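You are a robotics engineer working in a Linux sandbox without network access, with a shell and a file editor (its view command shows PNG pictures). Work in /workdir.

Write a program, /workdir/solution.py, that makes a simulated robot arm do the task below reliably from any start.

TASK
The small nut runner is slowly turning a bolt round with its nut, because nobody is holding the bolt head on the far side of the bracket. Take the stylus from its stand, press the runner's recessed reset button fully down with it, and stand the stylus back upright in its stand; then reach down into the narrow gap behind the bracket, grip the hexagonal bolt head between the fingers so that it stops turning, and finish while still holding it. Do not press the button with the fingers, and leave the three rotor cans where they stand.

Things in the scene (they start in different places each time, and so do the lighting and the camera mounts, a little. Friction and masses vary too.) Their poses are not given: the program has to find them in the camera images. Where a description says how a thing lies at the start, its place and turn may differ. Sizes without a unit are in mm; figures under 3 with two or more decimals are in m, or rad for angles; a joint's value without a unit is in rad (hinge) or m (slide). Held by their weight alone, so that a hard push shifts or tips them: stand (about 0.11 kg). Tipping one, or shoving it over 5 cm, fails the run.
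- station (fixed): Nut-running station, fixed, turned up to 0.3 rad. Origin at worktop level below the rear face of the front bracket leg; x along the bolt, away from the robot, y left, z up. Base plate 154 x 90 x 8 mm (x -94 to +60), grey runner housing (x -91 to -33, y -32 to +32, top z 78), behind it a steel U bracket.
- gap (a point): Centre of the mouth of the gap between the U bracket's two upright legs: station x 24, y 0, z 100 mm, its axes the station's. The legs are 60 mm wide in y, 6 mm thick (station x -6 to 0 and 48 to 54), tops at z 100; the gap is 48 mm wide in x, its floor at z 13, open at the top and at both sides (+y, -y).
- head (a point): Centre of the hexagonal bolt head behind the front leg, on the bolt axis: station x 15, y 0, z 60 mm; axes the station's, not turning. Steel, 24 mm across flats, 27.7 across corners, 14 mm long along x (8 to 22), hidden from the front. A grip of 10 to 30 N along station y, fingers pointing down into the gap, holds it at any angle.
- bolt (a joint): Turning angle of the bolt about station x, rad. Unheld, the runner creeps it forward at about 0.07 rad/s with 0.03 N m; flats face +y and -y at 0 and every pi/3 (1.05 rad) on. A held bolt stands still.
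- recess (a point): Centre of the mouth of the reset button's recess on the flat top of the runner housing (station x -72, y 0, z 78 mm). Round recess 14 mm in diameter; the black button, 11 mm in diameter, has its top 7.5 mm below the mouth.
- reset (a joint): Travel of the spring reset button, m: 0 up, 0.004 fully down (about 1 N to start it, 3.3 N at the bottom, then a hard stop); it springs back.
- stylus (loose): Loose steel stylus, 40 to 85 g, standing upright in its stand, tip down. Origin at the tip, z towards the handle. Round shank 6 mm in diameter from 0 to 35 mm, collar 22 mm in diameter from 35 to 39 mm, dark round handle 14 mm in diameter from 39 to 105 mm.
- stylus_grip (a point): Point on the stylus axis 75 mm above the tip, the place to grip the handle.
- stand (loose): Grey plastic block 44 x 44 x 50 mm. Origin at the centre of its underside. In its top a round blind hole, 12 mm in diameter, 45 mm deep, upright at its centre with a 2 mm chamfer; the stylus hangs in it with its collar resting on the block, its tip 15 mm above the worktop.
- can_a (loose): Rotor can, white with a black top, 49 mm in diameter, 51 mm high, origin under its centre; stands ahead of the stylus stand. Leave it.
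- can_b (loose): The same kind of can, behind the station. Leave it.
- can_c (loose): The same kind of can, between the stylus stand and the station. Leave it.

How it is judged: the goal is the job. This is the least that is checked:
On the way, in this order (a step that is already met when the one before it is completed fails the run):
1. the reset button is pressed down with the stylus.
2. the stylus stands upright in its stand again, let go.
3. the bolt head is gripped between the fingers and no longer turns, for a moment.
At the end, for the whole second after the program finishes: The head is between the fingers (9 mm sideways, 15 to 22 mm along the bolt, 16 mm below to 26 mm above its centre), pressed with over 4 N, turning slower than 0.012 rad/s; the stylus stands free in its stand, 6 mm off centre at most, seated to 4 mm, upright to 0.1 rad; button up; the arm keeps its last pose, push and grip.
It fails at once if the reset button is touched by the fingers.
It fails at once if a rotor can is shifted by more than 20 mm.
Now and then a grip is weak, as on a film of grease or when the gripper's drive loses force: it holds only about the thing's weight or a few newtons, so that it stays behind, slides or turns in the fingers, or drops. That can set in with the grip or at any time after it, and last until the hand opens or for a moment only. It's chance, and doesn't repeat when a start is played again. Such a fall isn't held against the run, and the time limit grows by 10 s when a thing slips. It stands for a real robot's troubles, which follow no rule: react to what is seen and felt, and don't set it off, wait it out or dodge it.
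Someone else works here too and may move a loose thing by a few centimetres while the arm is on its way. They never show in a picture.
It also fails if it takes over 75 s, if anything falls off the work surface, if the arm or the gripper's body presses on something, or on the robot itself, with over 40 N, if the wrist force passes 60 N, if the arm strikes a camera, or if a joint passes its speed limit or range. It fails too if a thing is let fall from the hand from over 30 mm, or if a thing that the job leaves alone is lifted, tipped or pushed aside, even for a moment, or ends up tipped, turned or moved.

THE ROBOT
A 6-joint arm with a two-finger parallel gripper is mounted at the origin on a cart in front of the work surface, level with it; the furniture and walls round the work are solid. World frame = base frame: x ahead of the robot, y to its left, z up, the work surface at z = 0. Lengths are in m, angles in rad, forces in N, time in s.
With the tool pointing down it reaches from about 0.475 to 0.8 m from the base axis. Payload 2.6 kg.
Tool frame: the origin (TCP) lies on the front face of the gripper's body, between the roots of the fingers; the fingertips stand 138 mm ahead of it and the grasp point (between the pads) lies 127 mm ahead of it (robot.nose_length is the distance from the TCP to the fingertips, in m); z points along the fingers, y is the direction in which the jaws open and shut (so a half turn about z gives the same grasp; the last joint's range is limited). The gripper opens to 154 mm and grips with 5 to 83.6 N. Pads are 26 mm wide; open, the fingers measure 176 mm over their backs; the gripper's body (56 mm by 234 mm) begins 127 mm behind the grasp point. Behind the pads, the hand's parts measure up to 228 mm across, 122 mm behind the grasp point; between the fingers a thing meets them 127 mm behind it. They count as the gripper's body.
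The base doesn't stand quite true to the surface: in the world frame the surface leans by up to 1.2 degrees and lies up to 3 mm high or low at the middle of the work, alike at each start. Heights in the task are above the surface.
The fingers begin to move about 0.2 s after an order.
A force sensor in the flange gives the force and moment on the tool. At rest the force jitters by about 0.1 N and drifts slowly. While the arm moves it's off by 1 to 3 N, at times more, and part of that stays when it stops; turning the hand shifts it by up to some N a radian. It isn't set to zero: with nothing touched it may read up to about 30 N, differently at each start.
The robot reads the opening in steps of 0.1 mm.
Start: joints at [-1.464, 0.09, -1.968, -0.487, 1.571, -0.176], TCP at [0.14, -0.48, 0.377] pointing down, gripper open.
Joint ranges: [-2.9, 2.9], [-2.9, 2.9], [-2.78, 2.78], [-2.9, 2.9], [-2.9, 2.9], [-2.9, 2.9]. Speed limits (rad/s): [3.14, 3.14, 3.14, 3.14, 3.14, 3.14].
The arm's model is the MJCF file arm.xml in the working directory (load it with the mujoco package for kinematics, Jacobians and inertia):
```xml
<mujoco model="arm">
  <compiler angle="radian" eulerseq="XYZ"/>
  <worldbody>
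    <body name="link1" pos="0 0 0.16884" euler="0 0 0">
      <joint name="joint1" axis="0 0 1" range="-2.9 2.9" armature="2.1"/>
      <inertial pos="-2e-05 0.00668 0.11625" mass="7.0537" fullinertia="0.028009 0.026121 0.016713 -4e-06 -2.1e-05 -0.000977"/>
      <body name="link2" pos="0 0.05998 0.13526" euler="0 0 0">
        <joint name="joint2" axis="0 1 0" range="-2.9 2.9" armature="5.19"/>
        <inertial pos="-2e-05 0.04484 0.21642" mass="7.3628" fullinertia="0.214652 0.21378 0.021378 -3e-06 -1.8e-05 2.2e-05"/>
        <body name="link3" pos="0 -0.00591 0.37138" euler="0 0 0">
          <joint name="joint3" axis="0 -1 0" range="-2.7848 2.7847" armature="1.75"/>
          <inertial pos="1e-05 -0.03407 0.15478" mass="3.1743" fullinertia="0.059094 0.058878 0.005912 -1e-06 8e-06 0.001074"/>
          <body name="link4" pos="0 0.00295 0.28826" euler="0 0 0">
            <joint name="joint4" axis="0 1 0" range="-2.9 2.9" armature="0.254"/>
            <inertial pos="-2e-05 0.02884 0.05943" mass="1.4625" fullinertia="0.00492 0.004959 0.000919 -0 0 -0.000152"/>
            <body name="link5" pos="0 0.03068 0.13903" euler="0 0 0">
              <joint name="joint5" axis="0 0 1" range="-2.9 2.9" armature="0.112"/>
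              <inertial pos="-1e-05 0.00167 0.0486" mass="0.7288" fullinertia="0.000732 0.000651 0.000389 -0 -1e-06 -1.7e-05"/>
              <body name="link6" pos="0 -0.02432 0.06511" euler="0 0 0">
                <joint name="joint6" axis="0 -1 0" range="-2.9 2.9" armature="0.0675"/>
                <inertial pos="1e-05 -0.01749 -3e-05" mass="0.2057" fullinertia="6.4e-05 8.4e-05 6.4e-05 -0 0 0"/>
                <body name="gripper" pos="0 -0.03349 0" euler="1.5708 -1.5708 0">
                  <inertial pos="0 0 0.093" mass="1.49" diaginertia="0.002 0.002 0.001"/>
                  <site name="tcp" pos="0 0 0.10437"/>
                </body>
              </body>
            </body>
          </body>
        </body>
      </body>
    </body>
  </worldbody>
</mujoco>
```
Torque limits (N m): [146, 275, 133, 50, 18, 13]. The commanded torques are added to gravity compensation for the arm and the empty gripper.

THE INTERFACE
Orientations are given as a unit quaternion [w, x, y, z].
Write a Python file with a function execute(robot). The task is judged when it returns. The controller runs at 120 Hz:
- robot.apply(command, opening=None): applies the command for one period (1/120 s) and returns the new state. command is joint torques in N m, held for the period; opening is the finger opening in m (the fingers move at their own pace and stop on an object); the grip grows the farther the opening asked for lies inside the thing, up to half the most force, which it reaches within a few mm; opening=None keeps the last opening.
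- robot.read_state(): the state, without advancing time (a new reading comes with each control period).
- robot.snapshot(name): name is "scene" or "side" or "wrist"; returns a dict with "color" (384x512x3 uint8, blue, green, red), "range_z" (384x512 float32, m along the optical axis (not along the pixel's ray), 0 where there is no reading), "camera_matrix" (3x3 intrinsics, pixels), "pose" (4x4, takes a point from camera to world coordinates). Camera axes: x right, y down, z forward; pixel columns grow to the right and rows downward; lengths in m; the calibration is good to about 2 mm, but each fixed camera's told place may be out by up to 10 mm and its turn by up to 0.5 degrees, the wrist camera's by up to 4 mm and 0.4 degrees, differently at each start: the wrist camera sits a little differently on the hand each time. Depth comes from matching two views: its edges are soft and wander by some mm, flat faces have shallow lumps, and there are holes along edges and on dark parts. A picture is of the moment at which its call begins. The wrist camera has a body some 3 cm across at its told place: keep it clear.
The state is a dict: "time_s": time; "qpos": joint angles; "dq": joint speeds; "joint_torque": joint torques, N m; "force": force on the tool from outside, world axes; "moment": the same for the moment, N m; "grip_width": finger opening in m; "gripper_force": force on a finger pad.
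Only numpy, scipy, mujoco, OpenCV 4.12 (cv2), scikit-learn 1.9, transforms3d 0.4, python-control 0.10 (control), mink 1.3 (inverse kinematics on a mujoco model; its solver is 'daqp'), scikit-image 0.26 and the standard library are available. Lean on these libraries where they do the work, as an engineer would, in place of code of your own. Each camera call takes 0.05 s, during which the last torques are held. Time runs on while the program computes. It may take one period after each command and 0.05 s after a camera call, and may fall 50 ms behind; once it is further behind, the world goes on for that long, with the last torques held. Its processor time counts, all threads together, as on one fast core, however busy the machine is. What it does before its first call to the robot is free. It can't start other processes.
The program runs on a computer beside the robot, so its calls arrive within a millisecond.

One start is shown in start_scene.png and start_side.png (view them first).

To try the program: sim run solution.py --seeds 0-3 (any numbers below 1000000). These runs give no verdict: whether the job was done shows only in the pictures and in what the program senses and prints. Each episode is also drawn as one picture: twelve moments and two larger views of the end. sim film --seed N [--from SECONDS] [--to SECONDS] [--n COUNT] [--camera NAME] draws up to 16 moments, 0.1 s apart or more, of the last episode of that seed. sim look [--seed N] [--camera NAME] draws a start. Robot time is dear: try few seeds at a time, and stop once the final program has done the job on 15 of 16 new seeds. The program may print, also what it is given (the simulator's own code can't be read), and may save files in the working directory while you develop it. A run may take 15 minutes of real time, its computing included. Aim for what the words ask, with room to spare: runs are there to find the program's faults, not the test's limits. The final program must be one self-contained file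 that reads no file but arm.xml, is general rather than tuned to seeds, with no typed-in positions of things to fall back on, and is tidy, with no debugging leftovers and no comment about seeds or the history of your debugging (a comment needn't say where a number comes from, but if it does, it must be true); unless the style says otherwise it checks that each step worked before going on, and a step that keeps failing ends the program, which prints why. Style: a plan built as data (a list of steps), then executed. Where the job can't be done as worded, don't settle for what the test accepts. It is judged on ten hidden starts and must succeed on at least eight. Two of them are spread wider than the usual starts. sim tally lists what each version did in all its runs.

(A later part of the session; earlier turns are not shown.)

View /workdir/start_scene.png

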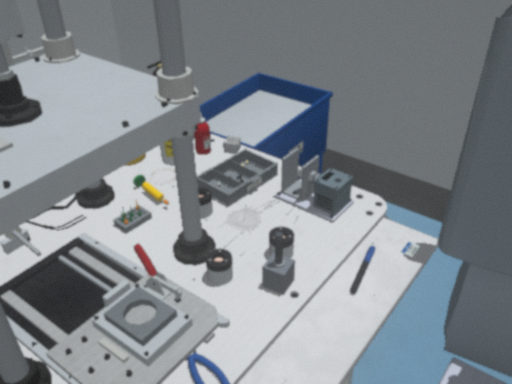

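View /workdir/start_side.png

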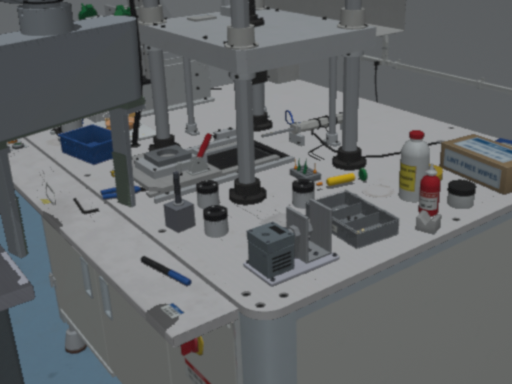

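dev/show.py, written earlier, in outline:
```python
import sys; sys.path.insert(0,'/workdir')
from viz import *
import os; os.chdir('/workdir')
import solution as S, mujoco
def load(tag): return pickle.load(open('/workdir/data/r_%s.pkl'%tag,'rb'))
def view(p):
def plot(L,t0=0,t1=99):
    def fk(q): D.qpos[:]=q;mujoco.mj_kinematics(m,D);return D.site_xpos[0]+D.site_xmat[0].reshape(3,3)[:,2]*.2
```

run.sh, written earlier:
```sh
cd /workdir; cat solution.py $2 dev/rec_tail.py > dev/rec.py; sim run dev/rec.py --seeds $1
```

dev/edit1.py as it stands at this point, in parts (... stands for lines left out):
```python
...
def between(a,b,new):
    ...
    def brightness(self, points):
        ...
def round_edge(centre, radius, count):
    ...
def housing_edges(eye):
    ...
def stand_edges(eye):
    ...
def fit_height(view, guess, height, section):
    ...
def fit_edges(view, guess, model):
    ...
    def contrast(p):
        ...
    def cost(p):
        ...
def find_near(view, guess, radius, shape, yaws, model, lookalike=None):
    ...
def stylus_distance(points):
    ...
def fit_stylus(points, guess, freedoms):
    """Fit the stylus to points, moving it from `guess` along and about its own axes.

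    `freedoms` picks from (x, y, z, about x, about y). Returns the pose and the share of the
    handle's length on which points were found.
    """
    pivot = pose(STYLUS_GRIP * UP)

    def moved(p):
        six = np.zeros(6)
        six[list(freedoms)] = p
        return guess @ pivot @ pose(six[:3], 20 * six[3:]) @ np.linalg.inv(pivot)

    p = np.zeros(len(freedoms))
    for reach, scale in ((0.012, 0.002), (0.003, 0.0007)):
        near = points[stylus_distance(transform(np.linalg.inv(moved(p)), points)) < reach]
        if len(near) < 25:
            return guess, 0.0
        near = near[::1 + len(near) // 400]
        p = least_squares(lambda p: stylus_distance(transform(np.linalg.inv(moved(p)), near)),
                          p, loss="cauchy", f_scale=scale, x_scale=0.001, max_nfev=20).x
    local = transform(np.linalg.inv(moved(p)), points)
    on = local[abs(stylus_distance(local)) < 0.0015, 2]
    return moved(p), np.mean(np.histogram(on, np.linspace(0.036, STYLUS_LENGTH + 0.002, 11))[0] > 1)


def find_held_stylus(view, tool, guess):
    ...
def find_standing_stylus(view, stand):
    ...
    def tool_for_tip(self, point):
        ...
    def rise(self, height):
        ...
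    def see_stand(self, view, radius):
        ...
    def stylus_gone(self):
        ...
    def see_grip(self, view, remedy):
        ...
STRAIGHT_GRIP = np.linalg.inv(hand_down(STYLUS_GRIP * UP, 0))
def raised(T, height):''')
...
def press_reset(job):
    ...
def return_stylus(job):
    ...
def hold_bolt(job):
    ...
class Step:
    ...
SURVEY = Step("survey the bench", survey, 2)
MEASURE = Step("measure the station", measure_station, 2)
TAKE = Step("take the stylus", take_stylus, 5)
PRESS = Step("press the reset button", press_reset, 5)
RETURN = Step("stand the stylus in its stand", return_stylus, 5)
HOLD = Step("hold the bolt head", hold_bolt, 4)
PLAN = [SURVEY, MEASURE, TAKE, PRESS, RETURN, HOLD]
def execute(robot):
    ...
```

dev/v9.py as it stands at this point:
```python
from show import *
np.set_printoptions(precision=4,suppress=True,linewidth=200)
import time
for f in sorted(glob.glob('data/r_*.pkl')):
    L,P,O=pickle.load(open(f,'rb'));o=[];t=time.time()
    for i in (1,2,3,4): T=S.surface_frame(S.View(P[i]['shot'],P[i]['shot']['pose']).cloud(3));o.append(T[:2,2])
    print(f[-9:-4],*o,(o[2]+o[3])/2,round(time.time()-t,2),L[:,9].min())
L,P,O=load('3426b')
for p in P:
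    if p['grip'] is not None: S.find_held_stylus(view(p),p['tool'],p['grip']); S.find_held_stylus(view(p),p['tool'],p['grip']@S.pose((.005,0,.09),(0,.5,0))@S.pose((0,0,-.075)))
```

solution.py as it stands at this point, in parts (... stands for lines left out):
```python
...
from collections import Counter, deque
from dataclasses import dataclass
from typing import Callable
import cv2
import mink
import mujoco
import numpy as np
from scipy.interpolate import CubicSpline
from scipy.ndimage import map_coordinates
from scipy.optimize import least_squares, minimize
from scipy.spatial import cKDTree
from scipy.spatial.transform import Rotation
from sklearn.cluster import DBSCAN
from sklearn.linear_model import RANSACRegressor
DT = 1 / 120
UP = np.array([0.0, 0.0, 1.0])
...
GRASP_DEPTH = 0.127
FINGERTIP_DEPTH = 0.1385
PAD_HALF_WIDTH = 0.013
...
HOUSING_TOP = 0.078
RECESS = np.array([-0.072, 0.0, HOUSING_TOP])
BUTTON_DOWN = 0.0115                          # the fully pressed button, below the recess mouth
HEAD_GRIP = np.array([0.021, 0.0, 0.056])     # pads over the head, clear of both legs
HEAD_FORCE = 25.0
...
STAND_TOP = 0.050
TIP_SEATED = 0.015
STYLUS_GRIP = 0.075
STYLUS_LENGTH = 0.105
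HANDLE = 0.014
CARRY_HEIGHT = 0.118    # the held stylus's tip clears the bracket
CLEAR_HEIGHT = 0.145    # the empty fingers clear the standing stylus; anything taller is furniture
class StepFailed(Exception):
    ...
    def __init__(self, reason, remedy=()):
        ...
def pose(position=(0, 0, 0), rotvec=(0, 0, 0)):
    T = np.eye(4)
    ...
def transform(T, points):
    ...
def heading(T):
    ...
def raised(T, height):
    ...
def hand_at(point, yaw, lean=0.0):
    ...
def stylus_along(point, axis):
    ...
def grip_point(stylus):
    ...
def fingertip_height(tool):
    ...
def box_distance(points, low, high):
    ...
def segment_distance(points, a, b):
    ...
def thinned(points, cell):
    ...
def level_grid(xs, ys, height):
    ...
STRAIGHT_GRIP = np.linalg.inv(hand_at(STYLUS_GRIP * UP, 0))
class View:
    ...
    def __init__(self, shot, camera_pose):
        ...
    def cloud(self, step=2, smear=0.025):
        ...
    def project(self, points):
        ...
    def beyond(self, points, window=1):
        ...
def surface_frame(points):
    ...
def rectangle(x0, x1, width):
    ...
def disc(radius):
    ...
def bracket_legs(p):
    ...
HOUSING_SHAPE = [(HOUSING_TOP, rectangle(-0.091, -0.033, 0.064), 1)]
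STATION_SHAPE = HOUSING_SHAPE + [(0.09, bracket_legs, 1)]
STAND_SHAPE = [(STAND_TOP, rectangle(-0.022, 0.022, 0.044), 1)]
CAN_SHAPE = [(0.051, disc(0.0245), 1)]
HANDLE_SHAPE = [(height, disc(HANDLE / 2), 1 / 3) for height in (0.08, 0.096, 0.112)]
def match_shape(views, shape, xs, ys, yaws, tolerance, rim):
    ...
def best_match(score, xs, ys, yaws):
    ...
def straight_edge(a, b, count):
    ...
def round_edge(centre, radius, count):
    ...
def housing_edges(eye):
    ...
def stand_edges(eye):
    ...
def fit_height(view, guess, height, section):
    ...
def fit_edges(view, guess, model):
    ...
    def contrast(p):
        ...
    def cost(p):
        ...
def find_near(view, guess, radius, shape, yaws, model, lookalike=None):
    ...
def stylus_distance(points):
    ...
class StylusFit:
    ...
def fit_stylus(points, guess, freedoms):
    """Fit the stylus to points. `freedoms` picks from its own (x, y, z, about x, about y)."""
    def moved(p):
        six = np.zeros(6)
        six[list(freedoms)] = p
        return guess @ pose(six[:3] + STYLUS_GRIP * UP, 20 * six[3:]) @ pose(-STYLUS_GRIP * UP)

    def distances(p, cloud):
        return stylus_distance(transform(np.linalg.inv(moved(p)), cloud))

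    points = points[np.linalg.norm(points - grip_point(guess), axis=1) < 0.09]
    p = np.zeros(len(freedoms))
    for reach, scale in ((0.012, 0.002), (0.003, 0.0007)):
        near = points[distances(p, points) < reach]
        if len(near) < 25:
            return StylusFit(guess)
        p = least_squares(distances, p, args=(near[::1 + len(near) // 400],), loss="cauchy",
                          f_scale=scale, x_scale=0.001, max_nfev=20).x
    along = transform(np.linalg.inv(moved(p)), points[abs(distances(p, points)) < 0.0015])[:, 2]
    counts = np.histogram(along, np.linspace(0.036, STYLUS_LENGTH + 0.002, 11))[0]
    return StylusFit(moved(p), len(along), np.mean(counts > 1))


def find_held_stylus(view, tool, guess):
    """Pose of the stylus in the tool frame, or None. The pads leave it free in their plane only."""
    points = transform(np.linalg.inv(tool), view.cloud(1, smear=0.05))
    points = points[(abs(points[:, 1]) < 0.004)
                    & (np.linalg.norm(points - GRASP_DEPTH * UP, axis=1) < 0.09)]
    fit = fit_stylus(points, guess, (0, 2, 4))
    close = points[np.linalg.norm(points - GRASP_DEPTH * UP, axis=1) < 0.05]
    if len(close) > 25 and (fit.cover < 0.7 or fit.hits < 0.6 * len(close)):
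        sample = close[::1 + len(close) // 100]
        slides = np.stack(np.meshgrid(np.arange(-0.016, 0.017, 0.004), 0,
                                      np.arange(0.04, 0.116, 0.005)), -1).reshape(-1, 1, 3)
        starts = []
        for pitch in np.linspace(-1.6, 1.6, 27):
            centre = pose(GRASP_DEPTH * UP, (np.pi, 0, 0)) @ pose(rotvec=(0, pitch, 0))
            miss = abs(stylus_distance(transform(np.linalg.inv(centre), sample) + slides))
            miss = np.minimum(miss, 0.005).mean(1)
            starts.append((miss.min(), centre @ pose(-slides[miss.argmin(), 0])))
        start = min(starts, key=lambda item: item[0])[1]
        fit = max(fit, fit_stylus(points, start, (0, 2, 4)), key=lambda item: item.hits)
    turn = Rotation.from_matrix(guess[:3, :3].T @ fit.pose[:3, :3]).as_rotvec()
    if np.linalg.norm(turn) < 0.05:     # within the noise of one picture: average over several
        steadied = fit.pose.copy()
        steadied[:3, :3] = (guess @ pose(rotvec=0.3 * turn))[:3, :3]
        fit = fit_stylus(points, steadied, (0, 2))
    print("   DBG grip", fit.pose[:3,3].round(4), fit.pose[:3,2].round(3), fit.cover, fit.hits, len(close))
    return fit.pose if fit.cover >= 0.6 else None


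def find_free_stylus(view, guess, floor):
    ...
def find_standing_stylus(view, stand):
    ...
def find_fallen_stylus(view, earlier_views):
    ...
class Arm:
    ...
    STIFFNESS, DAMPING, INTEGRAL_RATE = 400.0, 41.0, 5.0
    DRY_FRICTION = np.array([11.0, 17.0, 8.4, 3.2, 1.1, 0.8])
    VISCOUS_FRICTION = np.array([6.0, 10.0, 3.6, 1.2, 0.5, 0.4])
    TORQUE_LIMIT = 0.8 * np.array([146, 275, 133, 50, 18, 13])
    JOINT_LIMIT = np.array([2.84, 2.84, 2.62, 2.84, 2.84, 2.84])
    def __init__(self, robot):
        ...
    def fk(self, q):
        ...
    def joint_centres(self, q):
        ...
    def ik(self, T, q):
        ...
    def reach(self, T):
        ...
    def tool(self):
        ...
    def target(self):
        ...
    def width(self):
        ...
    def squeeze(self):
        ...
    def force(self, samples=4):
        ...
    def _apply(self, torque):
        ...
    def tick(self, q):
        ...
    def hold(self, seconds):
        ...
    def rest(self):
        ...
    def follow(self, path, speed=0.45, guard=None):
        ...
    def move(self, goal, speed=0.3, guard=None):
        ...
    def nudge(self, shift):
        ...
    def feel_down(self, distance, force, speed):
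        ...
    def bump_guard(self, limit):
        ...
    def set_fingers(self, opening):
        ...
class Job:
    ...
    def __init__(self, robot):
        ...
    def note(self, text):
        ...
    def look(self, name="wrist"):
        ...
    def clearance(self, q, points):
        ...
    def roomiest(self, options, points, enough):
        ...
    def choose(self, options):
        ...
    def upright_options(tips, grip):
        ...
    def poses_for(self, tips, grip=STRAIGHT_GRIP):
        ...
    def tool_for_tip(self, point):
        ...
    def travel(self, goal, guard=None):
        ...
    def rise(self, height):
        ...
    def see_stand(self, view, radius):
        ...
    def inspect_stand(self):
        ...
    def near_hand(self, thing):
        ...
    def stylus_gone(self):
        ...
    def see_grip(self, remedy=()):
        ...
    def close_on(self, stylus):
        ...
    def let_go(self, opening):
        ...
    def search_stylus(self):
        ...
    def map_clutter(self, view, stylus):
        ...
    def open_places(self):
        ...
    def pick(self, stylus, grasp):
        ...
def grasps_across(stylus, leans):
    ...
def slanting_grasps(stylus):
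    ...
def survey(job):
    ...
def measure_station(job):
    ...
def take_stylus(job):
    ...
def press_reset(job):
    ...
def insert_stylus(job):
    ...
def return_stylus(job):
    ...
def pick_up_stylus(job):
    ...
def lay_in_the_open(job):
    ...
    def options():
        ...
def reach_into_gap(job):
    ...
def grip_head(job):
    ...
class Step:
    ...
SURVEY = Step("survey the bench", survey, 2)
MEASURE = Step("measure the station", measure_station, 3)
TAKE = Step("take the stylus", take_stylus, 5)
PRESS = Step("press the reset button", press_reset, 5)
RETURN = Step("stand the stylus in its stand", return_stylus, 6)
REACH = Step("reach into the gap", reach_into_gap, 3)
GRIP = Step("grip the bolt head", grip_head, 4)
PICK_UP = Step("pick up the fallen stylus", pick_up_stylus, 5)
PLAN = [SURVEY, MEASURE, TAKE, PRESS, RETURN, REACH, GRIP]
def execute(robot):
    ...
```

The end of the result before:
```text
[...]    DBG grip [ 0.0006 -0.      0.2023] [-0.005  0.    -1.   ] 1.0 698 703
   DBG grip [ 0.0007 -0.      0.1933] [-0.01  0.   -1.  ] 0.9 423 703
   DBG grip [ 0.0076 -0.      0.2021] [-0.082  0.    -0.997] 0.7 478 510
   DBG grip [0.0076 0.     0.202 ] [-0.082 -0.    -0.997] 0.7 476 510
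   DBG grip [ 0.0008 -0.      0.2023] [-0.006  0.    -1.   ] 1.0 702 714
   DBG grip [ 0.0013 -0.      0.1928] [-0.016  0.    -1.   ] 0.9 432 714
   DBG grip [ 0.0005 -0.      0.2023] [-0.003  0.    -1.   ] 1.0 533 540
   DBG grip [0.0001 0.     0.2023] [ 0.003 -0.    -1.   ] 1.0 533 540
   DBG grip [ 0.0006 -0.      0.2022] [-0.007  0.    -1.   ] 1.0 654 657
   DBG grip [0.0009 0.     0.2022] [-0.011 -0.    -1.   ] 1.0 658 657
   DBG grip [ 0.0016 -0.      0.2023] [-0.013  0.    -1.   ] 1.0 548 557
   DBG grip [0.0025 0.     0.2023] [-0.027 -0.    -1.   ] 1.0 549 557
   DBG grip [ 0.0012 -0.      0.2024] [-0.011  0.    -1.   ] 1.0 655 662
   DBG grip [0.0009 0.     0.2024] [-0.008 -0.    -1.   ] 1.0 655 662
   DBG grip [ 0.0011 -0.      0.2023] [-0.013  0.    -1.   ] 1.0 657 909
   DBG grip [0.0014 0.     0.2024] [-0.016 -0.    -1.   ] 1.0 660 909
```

```bash
cd /workdir; python - <<'E'
s=open('solution.py').read()
s=s.replace('''        near = points[distances(p, points) < reach]
''','''        local = transform(np.linalg.inv(moved(p)), points)
        near = points[(stylus_distance(local) < reach) & (local[:, 2] > 0.032)]     # not the shank
''').replace("fit.hits < 0.6 * len(close)","fit.hits < 0.88 * len(close)")
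open('solution.py','w').write(s)
E
cd dev; cat > v9.py <<'E'
from show import *
import io,contextlib
rng=np.random.default_rng(0);E=[]
for f in sorted(glob.glob('data/r_*.pkl')):
  L,P,O=pickle.load(open(f,'rb'));r=[]
  for p in P:
    if p['grip'] is not None and p['name']=='wrist':
      with contextlib.redirect_stdout(io.StringIO()):
        g=S.find_held_stylus(view(p),p['tool'],S.STRAIGHT_GRIP@S.pose((rng.uniform(-.005,.005),0,.075+rng.uniform(-.02,.02)),(0,rng.choice([-.5,-.15,.15,.5]),0))@S.pose((0,0,-.075)))
      r.append('None' if g is None else '%.1f/%.1f'%(g[0,3]*1e3,g[2,3]*1e3-202))
  print(f[-9:-4],*r)
E
python v9.py; cd ..; sh dev/run.sh 20-23 dev/drop_tail.py | grep -v 'DBG grip'
```

```text
13a65 0.7/0.2 0.2/0.1 0.7/0.3 1.1/0.1 1.0/0.2 1.1/0.2 1.4/0.2
33351 -0.2/-0.2 0.7/0.0 0.2/0.0 0.6/-0.1 -0.2/0.0 -0.3/-0.1 0.7/-0.0
3426b 1.6/0.4 0.5/0.3 0.7/0.3 0.6/0.3 1.1/0.3 0.0/0.3 0.3/0.3 2.5/0.3 0.9/0.4 1.4/0.4
4f16e 0.4/0.1 0.3/-0.0 0.8/-0.0 0.8/-0.1 1.0/-0.0 -0.3/-0.1 1.0/-0.1
5ee95 1.0/0.2 -0.8/0.3 0.1/0.3 0.5/0.2 0.4/0.3 -0.3/0.2 1.0/0.3
627b4 0.8/-0.4 -0.1/-0.3 1.7/-0.5 1.2/-3.9 1.6/-3.8 1.1/-3.8 2.1/-3.7
659d1 -0.3/0.4 -0.1/0.1 -0.5/0.2 0.2/0.1 0.2/0.2 -0.4/0.1 0.4/0.2
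6f84a 2.1/-0.1 1.9/-0.1 2.1/-0.1 2.4/-0.1 2.0/-0.1 1.9/-0.2 2.9/-0.1
6ff16 0.8/0.1 0.8/0.1 1.5/0.0 0.9/0.1 1.0/-0.1 1.9/0.0 16.9/-0.4
8d6aa 0.4/0.2 -0.4/0.2 2.3/0.5 2.2/0.3 1.0/0.4 1.2/0.3 0.6/0.1 2.0/0.3 2.6/0.2
8fce3 -0.2/0.1 1.3/0.2 0.8/0.2 1.1/0.2 0.8/0.2 1.5/0.2 1.2/0.1
9121d 1.0/-0.1 0.5/-0.1 0.3/-0.1 0.7/0.0 0.7/-0.1 0.2/-0.1 1.1/0.0
c1b71 -0.3/-0.0 -1.1/-0.0 -1.0/0.0 0.5/0.1 -0.1/-0.0 -0.2/0.1 0.5/0.1
df530 0.8/0.3 2.1/0.3 1.4/0.3 1.8/0.2 1.1/0.3 1.5/0.2 2.0/0.4
e05f6 -0.4/0.5 -0.5/0.4 0.3/0.5 -0.1/0.6 0.5/0.6 1.1/0.6 1.4/0.6
f2906 1.1/-0.3 0.7/-0.2 1.1/-0.3 1.8/-0.3 1.0/-0.3 1.5/-0.3 1.6/-0.3
seed 20: stopped at 17.97 s: the program stopped with an error, or used up its computing time (17.97 s, 1.36 s of it while the program computed)
  peaks (forces smoothed over 0.04 s; joint_speed as a share of its limit): {'wrist_N': 3.66, 'joint_speed': 0.73}
  printed:
    Traceback (most recent call last):
      File "/workdir/dev/rec.py", line 1180, in execute
        pickle.dump((np.array(rec.log),rec.pics,rec.job.obstacles),open('/workdir/data/r_%s.pkl'%tag,'wb'))
                                                ^^^^^^^^^^^^^^^^^
    AttributeError: 'J' object has no attribute 'obstacles'
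       DBG survey [ 0.54 -0.28] 0.74 [ 0.436 -0.112] 0.59 2846
      0.1 s  survey the bench: done
       DBG room 0.127 (array([ 0., -0., -1.]), np.float64(0.0))
       DBG room 0.149 (array([-0.,  0., -1.]), np.float64(-2.94))
       DBG [ 0.542 -0.278] [ 0.5403 -0.2788  0.0006] -0.2 -0.211 0.63 1.0
       DBG [ 0.542 -0.278] [ 5.415e-01 -2.778e-01  4.000e-04] -0.2 -0.204 0.7 0.98
       DBG camera error [ 0.0005 -0.0003  0.    ] shift [0.0008 0.0016 0.    ] bench [0.0124 0.0015 0.9999]
      4.8 s  measure the station: done
       DBG room 0.146 (array([-0.,  0., -1.]), np.float64(-2.94))
       DBG [ 0.4428 -0.1124] [ 0.4427 -0.1109 -0.    ] 0.31 0.26 0.75 0.98
       DBG free [ 0.4424 -0.1114  0.0519] [-0.004  0.006  1.   ] 1.0 581
       DBG room 0.136 (array([-0.,  0., -1.]), np.float64(-2.94))
       DBG free [ 0.4426 -0.1118  0.052 ] [-0.001  0.01   1.   ] 1.0 1211
      9.9 s  take the stylus: done
       DBG room 0.149 (array([ 0.,  0., -1.]), np.float64(-2.94))
     10.9 s  press the reset button: the stylus has slipped out of the fingers
       DBG room 0.148 (array([-0.,  0., -1.]), np.float64(-2.94))
       DBG fallen [ 0.4914 -0.2004  0.0079] [ 0.765 -0.642 -0.053] 1.0 750 850
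       DBG fallen [ 0.4572 -0.1757  0.011 ] [-0.84   0.537  0.078] 1.0 410 850
       DBG fallen [ 0.4484 -0.0882  0.0429] [0.965 0.261 0.038] 0.7 147 183
       DBG fallen [ 0.4218 -0.0951  0.0417] [-0.963 -0.267 -0.036] 0.7 121 183
       DBG fallen [ 0.4918 -0.2008  0.008 ] [ 0.77  -0.637 -0.048] 1.0 777 872
       DBG fallen [ 0.4588 -0.1773  0.0108] [-0.831  0.551  0.074] 1.0 409 872
       DBG fallen [ 0.4257 -0.0933  0.042 ] [0.982 0.179 0.055] 0.7 109 135
       DBG fallen [ 0.4159 -0.0976  0.0426] [-0.946 -0.325  0.017] 0.6 107 135
       DBG room 0.004 None
       DBG room 0.004 None
     12.6 s  pick up the fallen stylus: there is no room for the fingers round the stylus
       DBG room 0.148 (array([-0.,  0., -1.]), np.float64(-2.94))
       DBG fallen [ 0.4914 -0.2003  0.008 ] [ 0.769 -0.637 -0.05 ] 1.0 760 856
       DBG fallen [ 0.4571 -0.1753  0.0101] [-0.834  0.55   0.045] 1.0 424 856
       DBG fallen [ 0.4278 -0.0946  0.043 ] [0.97  0.243 0.03 ] 0.7 88 96
       DBG fallen [ 0.445  -0.0902  0.0435] [-0.982 -0.172 -0.071] 0.7 91 96
       DBG fallen [ 0.492  -0.2009  0.0078] [ 0.76  -0.647 -0.057] 1.0 733 833
       DBG fallen [ 0.4583 -0.1749  0.0088] [-0.816  0.577 -0.017] 1.0 455 833
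       DBG fallen [ 0.4273 -0.0932  0.0421] [0.951 0.308 0.004] 0.7 109 133
       DBG fallen [ 0.4433 -0.0887  0.0423] [-0.964 -0.266 -0.013] 0.7 110 133
       DBG room 0.004 None
       DBG room 0.004 None
     13.9 s  pick up the fallen stylus: there is no room for the fingers round the stylus
       DBG room 0.148 (array([-0.,  0., -1.]), np.float64(-2.94))
       DBG fallen [ 0.4921 -0.2006  0.0078] [ 0.762 -0.646 -0.048] 1.0 754 829
       DBG fallen [ 0.4585 -0.1737  0.0081] [-0.786  0.617 -0.031] 1.0 426 829
       DBG fallen [ 0.4271 -0.0953  0.0429] [ 0.923  0.382 -0.037] 0.7 94 104
       DBG fallen [ 0.4436 -0.0886  0.0422] [-0.927 -0.373  0.045] 0.7 98 104
       DBG fallen [ 0.4914 -0.2004  0.008 ] [ 0.772 -0.632 -0.062] 1.0 712 843
       DBG fallen [ 0.4577 -0.1758  0.0103] [-0.831  0.555  0.036] 1.0 450 843
       DBG fallen [ 0.4278 -0.0941  0.0426] [ 0.934  0.357 -0.032] 0.7 98 106
       DBG fallen [ 0.4442 -0.09    0.043 ] [-0.974 -0.223 -0.033] 0.7 102 106
       DBG room 0.004 None
       DBG room 0.004 None
     15.3 s  pick up the fallen stylus: there is no room for the fingers round the stylus
       DBG room 0.148 (array([-0.,  0., -1.]), np.float64(-2.94))
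       DBG fallen [ 0.4917 -0.2001  0.008 ] [ 0.774 -0.632 -0.049] 1.0 744 851
       DBG fallen [ 0.4581 -0.1764  0.0105] [-0.839  0.54   0.066] 1.0 407 851
       DBG fallen [ 0.4285 -0.094   0.0425] [ 0.957  0.291 -0.005] 0.7 81 91
       DBG fallen [ 0.4442 -0.0902  0.0429] [-0.985 -0.161 -0.058] 0.7 84 91
       DBG fallen [ 0.4914 -0.2005  0.008 ] [ 0.764 -0.641 -0.065] 1.0 735 857
       DBG fallen [ 0.4588 -0.1761  0.0094] [-0.83   0.558  0.019] 1.0 446 857
       DBG fallen [ 0.4278 -0.0946  0.0429] [ 0.922  0.383 -0.059] 0.7 107 122
       DBG fallen [ 0.4442 -0.0882  0.0419] [-0.937 -0.346  0.04 ] 0.6 103 122
       DBG room 0.004 None
       DBG room 0.004 None
     16.6 s  pick up the fallen stylus: there is no room for the fingers round the stylus
       DBG room 0.148 (array([-0.,  0., -1.]), np.float64(-2.94))
       DBG fallen [ 0.4914 -0.2003  0.0081] [ 0.771 -0.635 -0.052] 1.0 722 823
       DBG fallen [ 0.4588 -0.1764  0.0099] [-0.837  0.546  0.029] 1.0 439 823
       DBG fallen [ 0.4294 -0.0943  0.043 ] [ 0.918  0.392 -0.06 ] 0.7 101 118
       DBG fallen [ 0.4431 -0.0888  0.0421] [-0.942 -0.335  0.023] 0.7 105 118
       DBG fallen [ 0.4916 -0.2002  0.0079] [ 0.783 -0.62  -0.055] 1.0 742 858
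       DBG fallen [ 0.4576 -0.1752  0.0102] [-0.813  0.581  0.045] 1.0 405 858
       DBG fallen [ 0.4302 -0.0928  0.0423] [0.968 0.251 0.021] 0.7 102 114
       DBG fallen [ 0.4443 -0.0893  0.0427] [-0.971 -0.236 -0.027] 0.7 105 114
       DBG room 0.004 None
       DBG room 0.004 None
     17.9 s  pick up the fallen stylus: there is no room for the fingers round the stylus
     17.9 s  giving up: could not pick up the fallen stylus in 5 tries
    TAG fd7ad
seed 21: stopped at 43.68 s: the program stopped with an error, or used up its computing time (43.68 s, 0.72 s of it while the program computed)
  peaks (forces smoothed over 0.04 s; joint_speed as a share of its limit): {'wrist_N': 7.24, 'joint_speed': 0.7}
  printed:
    Traceback (most recent call last):
      File "/workdir/dev/rec.py", line 1180, in execute
        pickle.dump((np.array(rec.log),rec.pics,rec.job.obstacles),open('/workdir/data/r_%s.pkl'%tag,'wb'))
                                                ^^^^^^^^^^^^^^^^^
    AttributeError: 'J' object has no attribute 'obstacles'
       DBG survey [ 0.592 -0.256] 0.64 [ 0.556 -0.132] 0.48 2931
      0.1 s  survey the bench: done
       DBG room 0.059 (array([ 0., -0., -1.]), np.float64(0.0))
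       DBG room 0.078 (array([-0.,  0., -1.]), np.float64(-2.94))
       DBG [ 0.596 -0.258] [ 5.959e-01 -2.579e-01 -3.000e-04] -0.3 -0.287 0.64 0.99
       DBG [ 0.59  -0.256] [ 5.916e-01 -2.554e-01 -1.000e-04] -0.3 -0.289 0.69 1.0
       DBG camera error [-0.0019 -0.0012  0.    ] shift [ 0.0017 -0.0005  0.    ] bench [0.0147 0.0013 0.9999]
      5.1 s  measure the station: done
       DBG room 0.024 (array([-0.,  0., -1.]), np.float64(-3.04))
       DBG [ 0.5597 -0.1345] [ 5.600e-01 -1.341e-01  1.000e-04] 0.16 0.179 0.76 1.0
       DBG free [ 0.5588 -0.1347  0.0515] [ 0.025 -0.013  1.   ] 1.0 536
       DBG room 0.013 (array([ 0.,  0., -1.]), np.float64(3.14))
       DBG free [ 0.56   -0.1354  0.0514] [ 0.011 -0.002  1.   ] 1.0 1004
     10.1 s  take the stylus: done
       DBG room 0.079 (array([ 0.,  0., -1.]), np.float64(-2.94))
     11.2 s  press the reset button: the stylus has slipped out of the fingers
       DBG room 0.079 (array([-0.,  0., -1.]), np.float64(-2.94))
       DBG fallen [ 0.3895 -0.2495  0.0053] [0.52  0.848 0.101] 1.0 656 723
       DBG fallen [ 0.3842 -0.2582  0.0042] [-0.522 -0.848 -0.095] 1.0 591 723
       DBG fallen [0.594  0.0467 0.0545] [ 0.995 -0.     0.102] 0.7 43 67
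       DBG fallen [0.5845 0.0469 0.0533] [-0.993  0.012 -0.115] 0.8 38 67
       DBG fallen [ 0.3891 -0.2499  0.0051] [0.503 0.859 0.094] 1.0 628 691
       DBG fallen [ 0.3842 -0.2581  0.0041] [-0.52  -0.849 -0.098] 1.0 587 691
       DBG room 0.013 (array([-0.32, -0.54, -0.78]), np.float64(-2.1))
       DBG free [ 3.701e-01 -2.817e-01  3.000e-04] [0.521 0.848 0.094] 1.0 2123
     18.9 s  pick up the fallen stylus: done
       DBG room 0.137 (array([ 0.7 ,  0.14, -0.7 ]), np.float64(-2.94))
       DBG [ 0.5897 -0.2565] [ 5.926e-01 -2.561e-01 -2.000e-04] -0.29 -0.27 0.89 0.99
     24.1 s  tip 12.3 mm into the recess, stop felt
     24.1 s  press the reset button: done
       DBG room 0.064 (array([ 0.7 ,  0.14, -0.7 ]), np.float64(-2.94))
       DBG [ 0.556  -0.1361] [ 5.594e-01 -1.343e-01 -4.000e-04] 0.16 0.192 0.87 1.0
       DBG [ 0.5554 -0.1363] [ 5.598e-01 -1.344e-01 -4.000e-04] 0.16 0.198 0.84 1.0
     30.0 s  tip 38.6 mm into the stand
       DBG room 0.022 (array([-0.,  0., -1.]), np.float64(-3.04))
       DBG [ 0.5598 -0.1344] [ 5.601e-01 -1.341e-01  2.000e-04] 0.16 0.181 0.75 1.0
       DBG free [ 0.5595 -0.1338  0.0515] [ 0.025 -0.022  0.999] 1.0 513
     33.6 s  stylus 0.8 mm off centre, -0.7 mm above its seat, tilted 0.03 rad
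     33.6 s  stand the stylus in its stand: done
       DBG room 0.025 (array([ 0.03,  0.11, -0.99]), np.float64(-0.29))
     38.3 s  reach into the gap: done
     43.7 s  head held still, 26.1 mm wide, with 23 N
     43.7 s  grip the bolt head: done
    TAG c2b19
seed 22: stopped at 63.67 s: the program stopped with an error, or used up its computing time (63.67 s, 1.27 s of it while the program computed)
  peaks (forces smoothed over 0.04 s; joint_speed as a share of its limit): {'wrist_N': 8.87, 'joint_speed': 0.73}
  printed:
    Traceback (most recent call last):
      File "/workdir/dev/rec.py", line 1180, in execute
        pickle.dump((np.array(rec.log),rec.pics,rec.job.obstacles),open('/workdir/data/r_%s.pkl'%tag,'wb'))
                                                ^^^^^^^^^^^^^^^^^
    AttributeError: 'J' object has no attribute 'obstacles'
       DBG survey [ 0.564 -0.272] 0.72 [ 0.468 -0.068] 0.53 2775
      0.1 s  survey the bench: done
       DBG room 0.104 (array([ 0., -0., -1.]), np.float64(0.0))
       DBG room 0.126 (array([-0.,  0., -1.]), np.float64(-2.94))
       DBG [ 0.572 -0.272] [ 5.724e-01 -2.698e-01 -1.000e-04] 0.0 0.065 0.65 1.0
       DBG [ 0.57  -0.272] [ 5.726e-01 -2.679e-01 -1.000e-04] 0.0 0.057 0.6 1.0
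       DBG camera error [ 0.0005 -0.0011  0.    ] shift [0.0085 0.0031 0.    ] bench [0.0134 0.002  0.9999]
      4.8 s  measure the station: done
       DBG room 0.107 (array([-0.,  0., -1.]), np.float64(-2.94))
       DBG [ 0.4725 -0.0709] [ 4.731e-01 -6.950e-02  2.000e-04] 0.0 0.046 0.78 0.98
       DBG free [ 0.4725 -0.0708  0.0517] [0.017 0.024 1.   ] 1.0 550
       DBG room 0.109 (array([-0.,  0., -1.]), np.float64(-2.94))
       DBG free [ 0.4735 -0.0701  0.0514] [ 0.003 -0.003  1.   ] 1.0 1041
     10.0 s  take the stylus: done
       DBG room 0.127 (array([ 0.01,  0.  , -1.  ]), np.float64(-2.94))
     11.2 s  press the reset button: the stylus has slipped out of the fingers
       DBG room 0.125 (array([-0.,  0., -1.]), np.float64(-2.94))
       DBG fallen [ 0.4718 -0.1998  0.0086] [ 0.859 -0.509 -0.05 ] 1.0 760 851
       DBG fallen [ 0.4355 -0.1807  0.0094] [-0.9    0.435 -0.029] 1.0 443 851
       DBG fallen [ 0.4598 -0.0878  0.0444] [0.976 0.101 0.192] 0.6 54 63
       DBG fallen [ 0.481  -0.0863  0.0458] [-0.984 -0.019  0.176] 0.6 59 63
       DBG fallen [ 0.4722 -0.2     0.0086] [ 0.859 -0.508 -0.067] 1.0 752 873
       DBG fallen [ 0.4377 -0.1759  0.013 ] [-0.781  0.616  0.108] 1.0 433 873
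       DBG fallen [ 0.5692 -0.2469  0.0583] [ 0.02   0.148 -0.989] 0.6 90 123
       DBG fallen [ 0.569  -0.2482  0.0648] [-0.019 -0.125  0.992] 0.6 89 123
       DBG room 0.004 None
       DBG room 0.010 (array([-0., -0., -1.]), np.float64(-0.53))
       DBG free [ 0.4402 -0.1792  0.01  ] [ 0.853 -0.519 -0.048] 1.0 2448
     20.2 s  pick up the fallen stylus: the stylus could only be gripped crosswise and must be laid out afresh
       DBG room 0.058 (array([ 0.,  0., -1.]), np.float64(-2.17))
       DBG room 0.157 (array([-0.,  0., -1.]), np.float64(-2.94))
       DBG fallen [ 0.6117 -0.3655  0.0086] [ 0.491  0.87  -0.039] 1.0 442 828
       DBG fallen [ 0.59   -0.4002  0.0083] [-0.57  -0.82  -0.056] 1.0 733 828
       DBG fallen [ 0.5258 -0.2981  0.0739] [0.993 0.101 0.053] 0.7 192 260
       DBG fallen [ 0.5156 -0.2992  0.0733] [-0.996 -0.083 -0.015] 0.8 197 260
       DBG fallen [ 0.5078 -0.1717  0.0529] [ 0.46  -0.183  0.869] 0.6 134 242
       DBG fallen [ 0.4994 -0.1685  0.041 ] [-0.193  0.122 -0.974] 0.7 162 242
       DBG fallen [ 0.6167 -0.3664  0.0104] [0.67  0.742 0.038] 1.0 417 848
       DBG fallen [ 0.59   -0.4006  0.0083] [-0.567 -0.822 -0.058] 1.0 729 848
       DBG fallen [ 0.5085 -0.2999  0.0732] [ 0.998  0.059 -0.005] 0.8 228 294
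       DBG fallen [ 0.5157 -0.2994  0.0732] [-0.998 -0.066  0.001] 0.8 228 294
       DBG fallen [ 0.5009 -0.1684  0.0449] [ 0.145 -0.094  0.985] 0.7 126 169
       DBG fallen [ 0.4997 -0.1676  0.0365] [-0.139  0.086 -0.987] 0.7 126 169
       DBG room 0.053 (array([ 0.42,  0.61, -0.68]), np.float64(0.97))
       DBG free [ 0.6122 -0.3679  0.011 ] [-0.564 -0.823 -0.067] 1.0 2394
     37.0 s  pick up the fallen stylus: done
       DBG room 0.203 (array([ 0.71,  0.14, -0.69]), np.float64(-2.94))
       DBG [ 0.5705 -0.2709] [ 0.573  -0.268   0.0006] 0.06 0.074 0.86 1.0
     43.6 s  tip 12.3 mm into the recess, stop felt
     43.6 s  press the reset button: done
       DBG room 0.140 (array([ 0.45,  0.57, -0.69]), np.float64(-2.24))
       DBG [ 0.4731 -0.0715] [ 4.74e-01 -6.92e-02  4.00e-04] 0.0 0.032 0.88 0.99
       DBG [ 0.472  -0.0712] [ 0.474  -0.0693  0.0005] 0.0 0.034 0.89 0.96
     49.7 s  tip 35.2 mm into the stand
       DBG room 0.111 (array([-0.,  0., -1.]), np.float64(-2.94))
       DBG [ 0.472  -0.0713] [ 4.73e-01 -6.95e-02  3.00e-04] 0.0 0.047 0.79 0.98
       DBG free [ 0.4741 -0.0706  0.0515] [0.003 0.018 1.   ] 1.0 571
     52.7 s  stylus 1.5 mm off centre, -0.8 mm above its seat, tilted 0.02 rad
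     52.7 s  stand the stylus in its stand: done
       DBG room 0.029 (array([ 0., -0., -1.]), np.float64(0.06))
     57.6 s  reach into the gap: done
     63.7 s  head held still, 26.2 mm wide, with 23 N
     63.7 s  grip the bolt head: done
    TAG 2a6af
seed 23: stopped at 26.57 s: the program stopped with an error, or used up its computing time (26.57 s, 2.94 s of it while the program computed)
  peaks (forces smoothed over 0.04 s; joint_speed as a share of its limit): {'wrist_N': 7.73, 'joint_speed': 0.7}
  printed:
       DBG survey [ 0.572 -0.216] 0.66 [ 0.504 -0.096] 0.59 2759
      0.1 s  survey the bench: done
       DBG room 0.070 (array([ 0., -0., -1.]), np.float64(0.0))
       DBG room 0.090 (array([-0.,  0., -1.]), np.float64(-2.94))
       DBG [ 0.582 -0.212] [ 5.806e-01 -2.148e-01  3.000e-04] -0.1 -0.142 0.63 0.98
       DBG [ 0.582 -0.212] [ 5.834e-01 -2.117e-01  2.000e-04] -0.1 -0.14 0.67 0.99
       DBG camera error [ 0.0014 -0.0011  0.    ] shift [0.0099 0.0026 0.    ] bench [0.0142 0.0016 0.9999]
      5.1 s  measure the station: done
       DBG room 0.067 (array([-0.,  0., -1.]), np.float64(-2.94))
       DBG [ 0.5119 -0.0974] [ 5.132e-01 -9.810e-02 -2.000e-04] 0.16 0.135 0.75 1.0
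       DBG free [ 0.5125 -0.0984  0.0518] [0.004 0.005 1.   ] 1.0 533
       DBG room 0.064 (array([-0.,  0., -1.]), np.float64(-2.94))
       DBG free [ 0.5131 -0.0989  0.0519] [ 0.005 -0.002  1.   ] 1.0 1074
     10.1 s  take the stylus: done
       DBG room 0.092 (array([ 0.,  0., -1.]), np.float64(-2.94))
       DBG [ 0.5799 -0.2134] [ 5.818e-01 -2.128e-01 -3.000e-04] -0.14 -0.137 0.62 0.97
     13.9 s  tip 11.4 mm into the recess, stop felt
     13.9 s  press the reset button: done
       DBG room 0.064 (array([ 0.,  0., -1.]), np.float64(-2.94))
     15.7 s  stand the stylus in its stand: the stylus has slipped out of the fingers
       DBG room 0.068 (array([-0.,  0., -1.]), np.float64(-2.94))
       DBG [ 0.5112 -0.0921] [ 5.117e-01 -9.050e-02 -2.000e-04] 0.31 0.402 0.84 1.0
       DBG free [ 0.5117 -0.0905  0.0518] [0. 0. 1.] 0 0
     16.5 s  stand the stylus in its stand: the stylus is not seen standing in its stand
       DBG room 0.068 (array([-0.,  0., -1.]), np.float64(-2.94))
       DBG fallen [ 0.4968 -0.081   0.0431] [ 0.91   0.415 -0.002] 0.7 188 277
       DBG fallen [ 0.4861 -0.0863  0.0412] [-0.836 -0.324 -0.442] 0.7 148 277
       DBG fallen [ 0.575  -0.1041  0.0108] [0.988 0.151 0.033] 0.8 143 268
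       DBG fallen [ 0.5691 -0.105   0.0106] [-0.987 -0.155 -0.034] 0.8 145 268
       DBG fallen [ 0.4992 -0.1264  0.0066] [0.936 0.347 0.062] 0.7 177 188
       DBG fallen [ 0.5169 -0.1199  0.0076] [-0.937 -0.345 -0.049] 0.7 186 188
       DBG fallen [ 0.5759 -0.105   0.0128] [0.988 0.135 0.08 ] 0.8 163 279
       DBG fallen [ 0.5695 -0.1059  0.0119] [-0.986 -0.152 -0.061] 0.8 151 279
       DBG fallen [ 0.4975 -0.0816  0.0435] [ 0.896  0.444 -0.015] 0.7 179 263
       DBG fallen [ 0.4917 -0.0845  0.0436] [-0.896 -0.443  0.016] 0.7 178 263
       DBG fallen [ 0.4997 -0.1259  0.0066] [0.937 0.336 0.092] 0.6 156 168
       DBG fallen [ 0.518  -0.1193  0.0083] [-0.94  -0.334 -0.076] 0.6 163 168
       DBG room 0.004 None
       DBG room 0.004 None
     18.7 s  pick up the fallen stylus: there is no room for the fingers round the stylus
       DBG room 0.068 (array([-0.,  0., -1.]), np.float64(-2.94))
       DBG fallen [ 0.5794 -0.1034  0.0125] [0.975 0.219 0.039] 0.8 151 289
       DBG fallen [ 0.5693 -0.1055  0.0119] [-0.978 -0.201 -0.058] 0.8 153 289
       DBG fallen [ 0.4979 -0.0809  0.0433] [0.9   0.435 0.   ] 0.7 197 269
       DBG fallen [ 0.4923 -0.0835  0.0433] [-0.901 -0.434  0.   ] 0.7 198 269
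       DBG fallen [ 0.4987 -0.1263  0.0065] [0.93  0.356 0.086] 0.6 146 165
       DBG fallen [ 0.5179 -0.119   0.008 ] [-0.936 -0.346 -0.061] 0.6 156 165
       DBG fallen [ 0.4969 -0.0811  0.0434] [0.917 0.4   0.002] 0.7 200 304
       DBG fallen [ 0.4874 -0.0852  0.0434] [-0.919 -0.395 -0.002] 0.6 190 304
       DBG fallen [ 0.5792 -0.1036  0.0132] [0.978 0.197 0.062] 0.7 151 272
       DBG fallen [ 0.5659 -0.0987  0.0076] [-0.904 -0.412  0.112] 0.8 143 272
       DBG fallen [ 0.4999 -0.1262  0.0068] [0.924 0.371 0.092] 0.7 164 180
       DBG fallen [ 0.5172 -0.1193  0.0083] [-0.927 -0.368 -0.079] 0.7 176 180
       DBG fallen [ 0.4963 -0.0817  0.0432] [0.907 0.421 0.006] 0.7 213 320
       DBG fallen [ 0.4858 -0.0869  0.041 ] [-0.82  -0.338 -0.461] 0.7 156 320
       DBG fallen [ 0.5599 -0.1005  0.0086] [ 0.909  0.409 -0.077] 0.8 140 254
       DBG fallen [ 0.5656 -0.0977  0.0083] [-0.903 -0.424  0.071] 0.8 135 254
       DBG fallen [ 0.5233 -0.1175  0.0089] [0.935 0.344 0.08 ] 0.7 168 175
       DBG fallen [ 0.5177 -0.1195  0.0084] [-0.935 -0.344 -0.08 ] 0.7 168 175
       DBG room 0.004 None
       DBG room 0.004 None
     20.6 s  pick up the fallen stylus: there is no room for the fingers round the stylus
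       DBG room 0.068 (array([-0.,  0., -1.]), np.float64(-2.94))
       DBG fallen [ 0.4975 -0.0812  0.0433] [ 0.904  0.428 -0.007] 0.7 207 301
       DBG fallen [ 0.492  -0.0837  0.0433] [-0.904 -0.428  0.007] 0.7 207 301
       DBG fallen [ 0.5608 -0.1063  0.009 ] [ 0.966  0.256 -0.035] 0.8 167 269
       DBG fallen [ 0.569  -0.1057  0.0118] [-0.98  -0.182 -0.075] 0.8 160 269
       DBG fallen [ 0.5011 -0.126   0.0068] [0.928 0.363 0.082] 0.7 173 187
       DBG fallen [ 0.5177 -0.1196  0.0082] [-0.929 -0.362 -0.076] 0.7 184 187
       DBG fallen [ 0.4985 -0.0808  0.043 ] [0.897 0.443 0.012] 0.7 190 299
       DBG fallen [ 0.4921 -0.0839  0.0429] [-0.897 -0.442 -0.012] 0.7 193 299
       DBG fallen [ 0.5606 -0.1009  0.008 ] [ 0.9    0.424 -0.105] 0.9 140 277
       DBG fallen [ 0.565  -0.0988  0.0075] [-0.897 -0.427  0.112] 0.8 143 277
       DBG fallen [ 0.5026 -0.1251  0.007 ] [0.939 0.334 0.082] 0.7 163 179
       DBG fallen [ 0.5178 -0.1196  0.0083] [-0.938 -0.339 -0.078] 0.7 172 179
       DBG fallen [ 0.5604 -0.1068  0.0113] [0.982 0.172 0.081] 0.9 170 453
       DBG fallen [ 0.5173 -0.1192  0.0081] [-0.93  -0.362 -0.066] 1.0 371 453
       DBG fallen [ 0.4973 -0.0812  0.043 ] [0.909 0.415 0.019] 0.7 209 306
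       DBG fallen [ 0.4917 -0.0837  0.0428] [-0.908 -0.417 -0.02 ] 0.7 209 306
       DBG fallen [ 0.5591 -0.1072  0.0106] [0.982 0.182 0.055] 0.9 148 441
       DBG fallen [ 0.5174 -0.1191  0.0081] [-0.932 -0.356 -0.062] 1.0 363 441
       DBG fallen [ 0.4976 -0.0811  0.0431] [0.888 0.461 0.001] 0.7 186 301
       DBG fallen [ 0.4858 -0.0874  0.0406] [-0.813 -0.353 -0.463] 0.7 147 301
       DBG fallen [ 0.5662 -0.2272  0.0838] [0.049 0.115 0.992] 0.8 65 77
       DBG fallen [ 0.5784 -0.2305  0.0632] [-0.023 -0.034 -0.999] 0.7 68 77
       DBG room 0.004 None
       DBG room 0.004 None
     23.0 s  pick up the fallen stylus: there is no room for the fingers round the stylus
       DBG room 0.068 (array([-0.,  0., -1.]), np.float64(-2.94))
       DBG fallen [ 0.4985 -0.0807  0.0429] [0.896 0.443 0.024] 0.7 187 280
       DBG fallen [ 0.487  -0.0869  0.0422] [-0.881 -0.471 -0.043] 0.6 176 280
       DBG fallen [ 0.5582 -0.1014  0.0085] [ 0.913  0.392 -0.116] 0.8 142 270
       DBG fallen [ 0.5499 -0.1049  0.0096] [-0.907 -0.406  0.116] 0.8 140 270
       DBG fallen [ 0.5231 -0.1171  0.0086] [0.935 0.347 0.07 ] 0.7 167 173
       DBG fallen [ 0.5175 -0.1192  0.0082] [-0.935 -0.347 -0.069] 0.7 167 173
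       DBG fallen [ 0.4976 -0.0808  0.043 ] [0.906 0.422 0.02 ] 0.7 186 292
       DBG fallen [ 0.4872 -0.0857  0.0427] [-0.902 -0.431 -0.024] 0.6 187 292
       DBG fallen [ 0.5608 -0.1007  0.0084] [ 0.9    0.43  -0.078] 0.9 162 273
       DBG fallen [ 0.5652 -0.0985  0.0081] [-0.895 -0.439  0.076] 0.9 163 273
       DBG fallen [ 0.5023 -0.1246  0.0068] [0.936 0.341 0.089] 0.7 149 166
       DBG fallen [ 0.5174 -0.1191  0.0081] [-0.939 -0.336 -0.08 ] 0.7 157 166
       DBG room 0.004 None
       DBG room 0.004 None
     24.5 s  pick up the fallen stylus: there is no room for the fingers round the stylus
       DBG room 0.068 (array([-0.,  0., -1.]), np.float64(-2.94))
       DBG fallen [ 0.5602 -0.1069  0.0113] [0.981 0.171 0.09 ] 0.9 162 440
       DBG fallen [ 0.5172 -0.1194  0.0081] [-0.93  -0.361 -0.064] 1.0 374 440
       DBG fallen [ 0.4968 -0.0815  0.0429] [0.902 0.432 0.021] 0.7 187 292
       DBG fallen [ 0.4835 -0.0877  0.0423] [-0.909 -0.416 -0.037] 0.6 167 292
       DBG fallen [ 0.496  -0.0813  0.0426] [0.908 0.417 0.044] 0.7 189 298
       DBG fallen [ 0.4861 -0.0863  0.04  ] [-0.847 -0.287 -0.447] 0.7 140 298
       DBG fallen [ 0.5623 -0.1051  0.0086] [ 0.973  0.228 -0.044] 0.8 146 269
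       DBG fallen [ 0.568  -0.1044  0.0089] [-0.977 -0.212  0.023] 0.8 144 269
       DBG fallen [ 0.5012 -0.1256  0.0068] [0.93  0.352 0.102] 0.7 168 182
       DBG fallen [ 0.5171 -0.1196  0.0084] [-0.932 -0.35  -0.091] 0.7 177 182
       DBG fallen [ 0.4972 -0.0809  0.0428] [0.895 0.445 0.021] 0.7Traceback (most recent call last):
      File "/workdir/dev/rec.py", line 1180, in execute
        pickle.dump((np.array(rec.log),rec.pics,rec.job.obstacles),open('/workdir/data/r_%s.pkl'%tag,'wb'))
                                                ^^^^^^^^^^^^^^^^^
    AttributeError: 'J' object has no attribute 'obstacles'
     205 314
       DBG fallen [ 0.488  -0.0858  0.0425] [-0.885 -0.465 -0.025] 0.6 202 314
       DBG fallen [ 0.5754 -0.1045  0.0125] [0.983 0.167 0.082] 0.8 139 264
       DBG fallen [ 0.5694 -0.1055  0.012 ] [-0.983 -0.167 -0.081] 0.8 138 264
       DBG fallen [ 0.5269 -0.1158  0.0084] [0.933 0.358 0.042] 0.6 172 186
       DBG fallen [ 0.5177 -0.1192  0.0082] [-0.926 -0.371 -0.07 ] 0.6 180 186
       DBG room 0.004 None
       DBG room 0.004 None
     26.5 s  pick up the fallen stylus: there is no room for the fingers round the stylus
     26.5 s  giving up: could not pick up the fallen stylus in 5 tries
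    TAG eb24d
seed 20 drawn, picture: /workdir/pics/film_39_20.png
seed 21 drawn, picture: /workdir/pics/film_39_21.png
seed 22 drawn, picture: /workdir/pics/film_39_22.png
seed 23 drawn, picture: /workdir/pics/film_39_23.png
4 run
```

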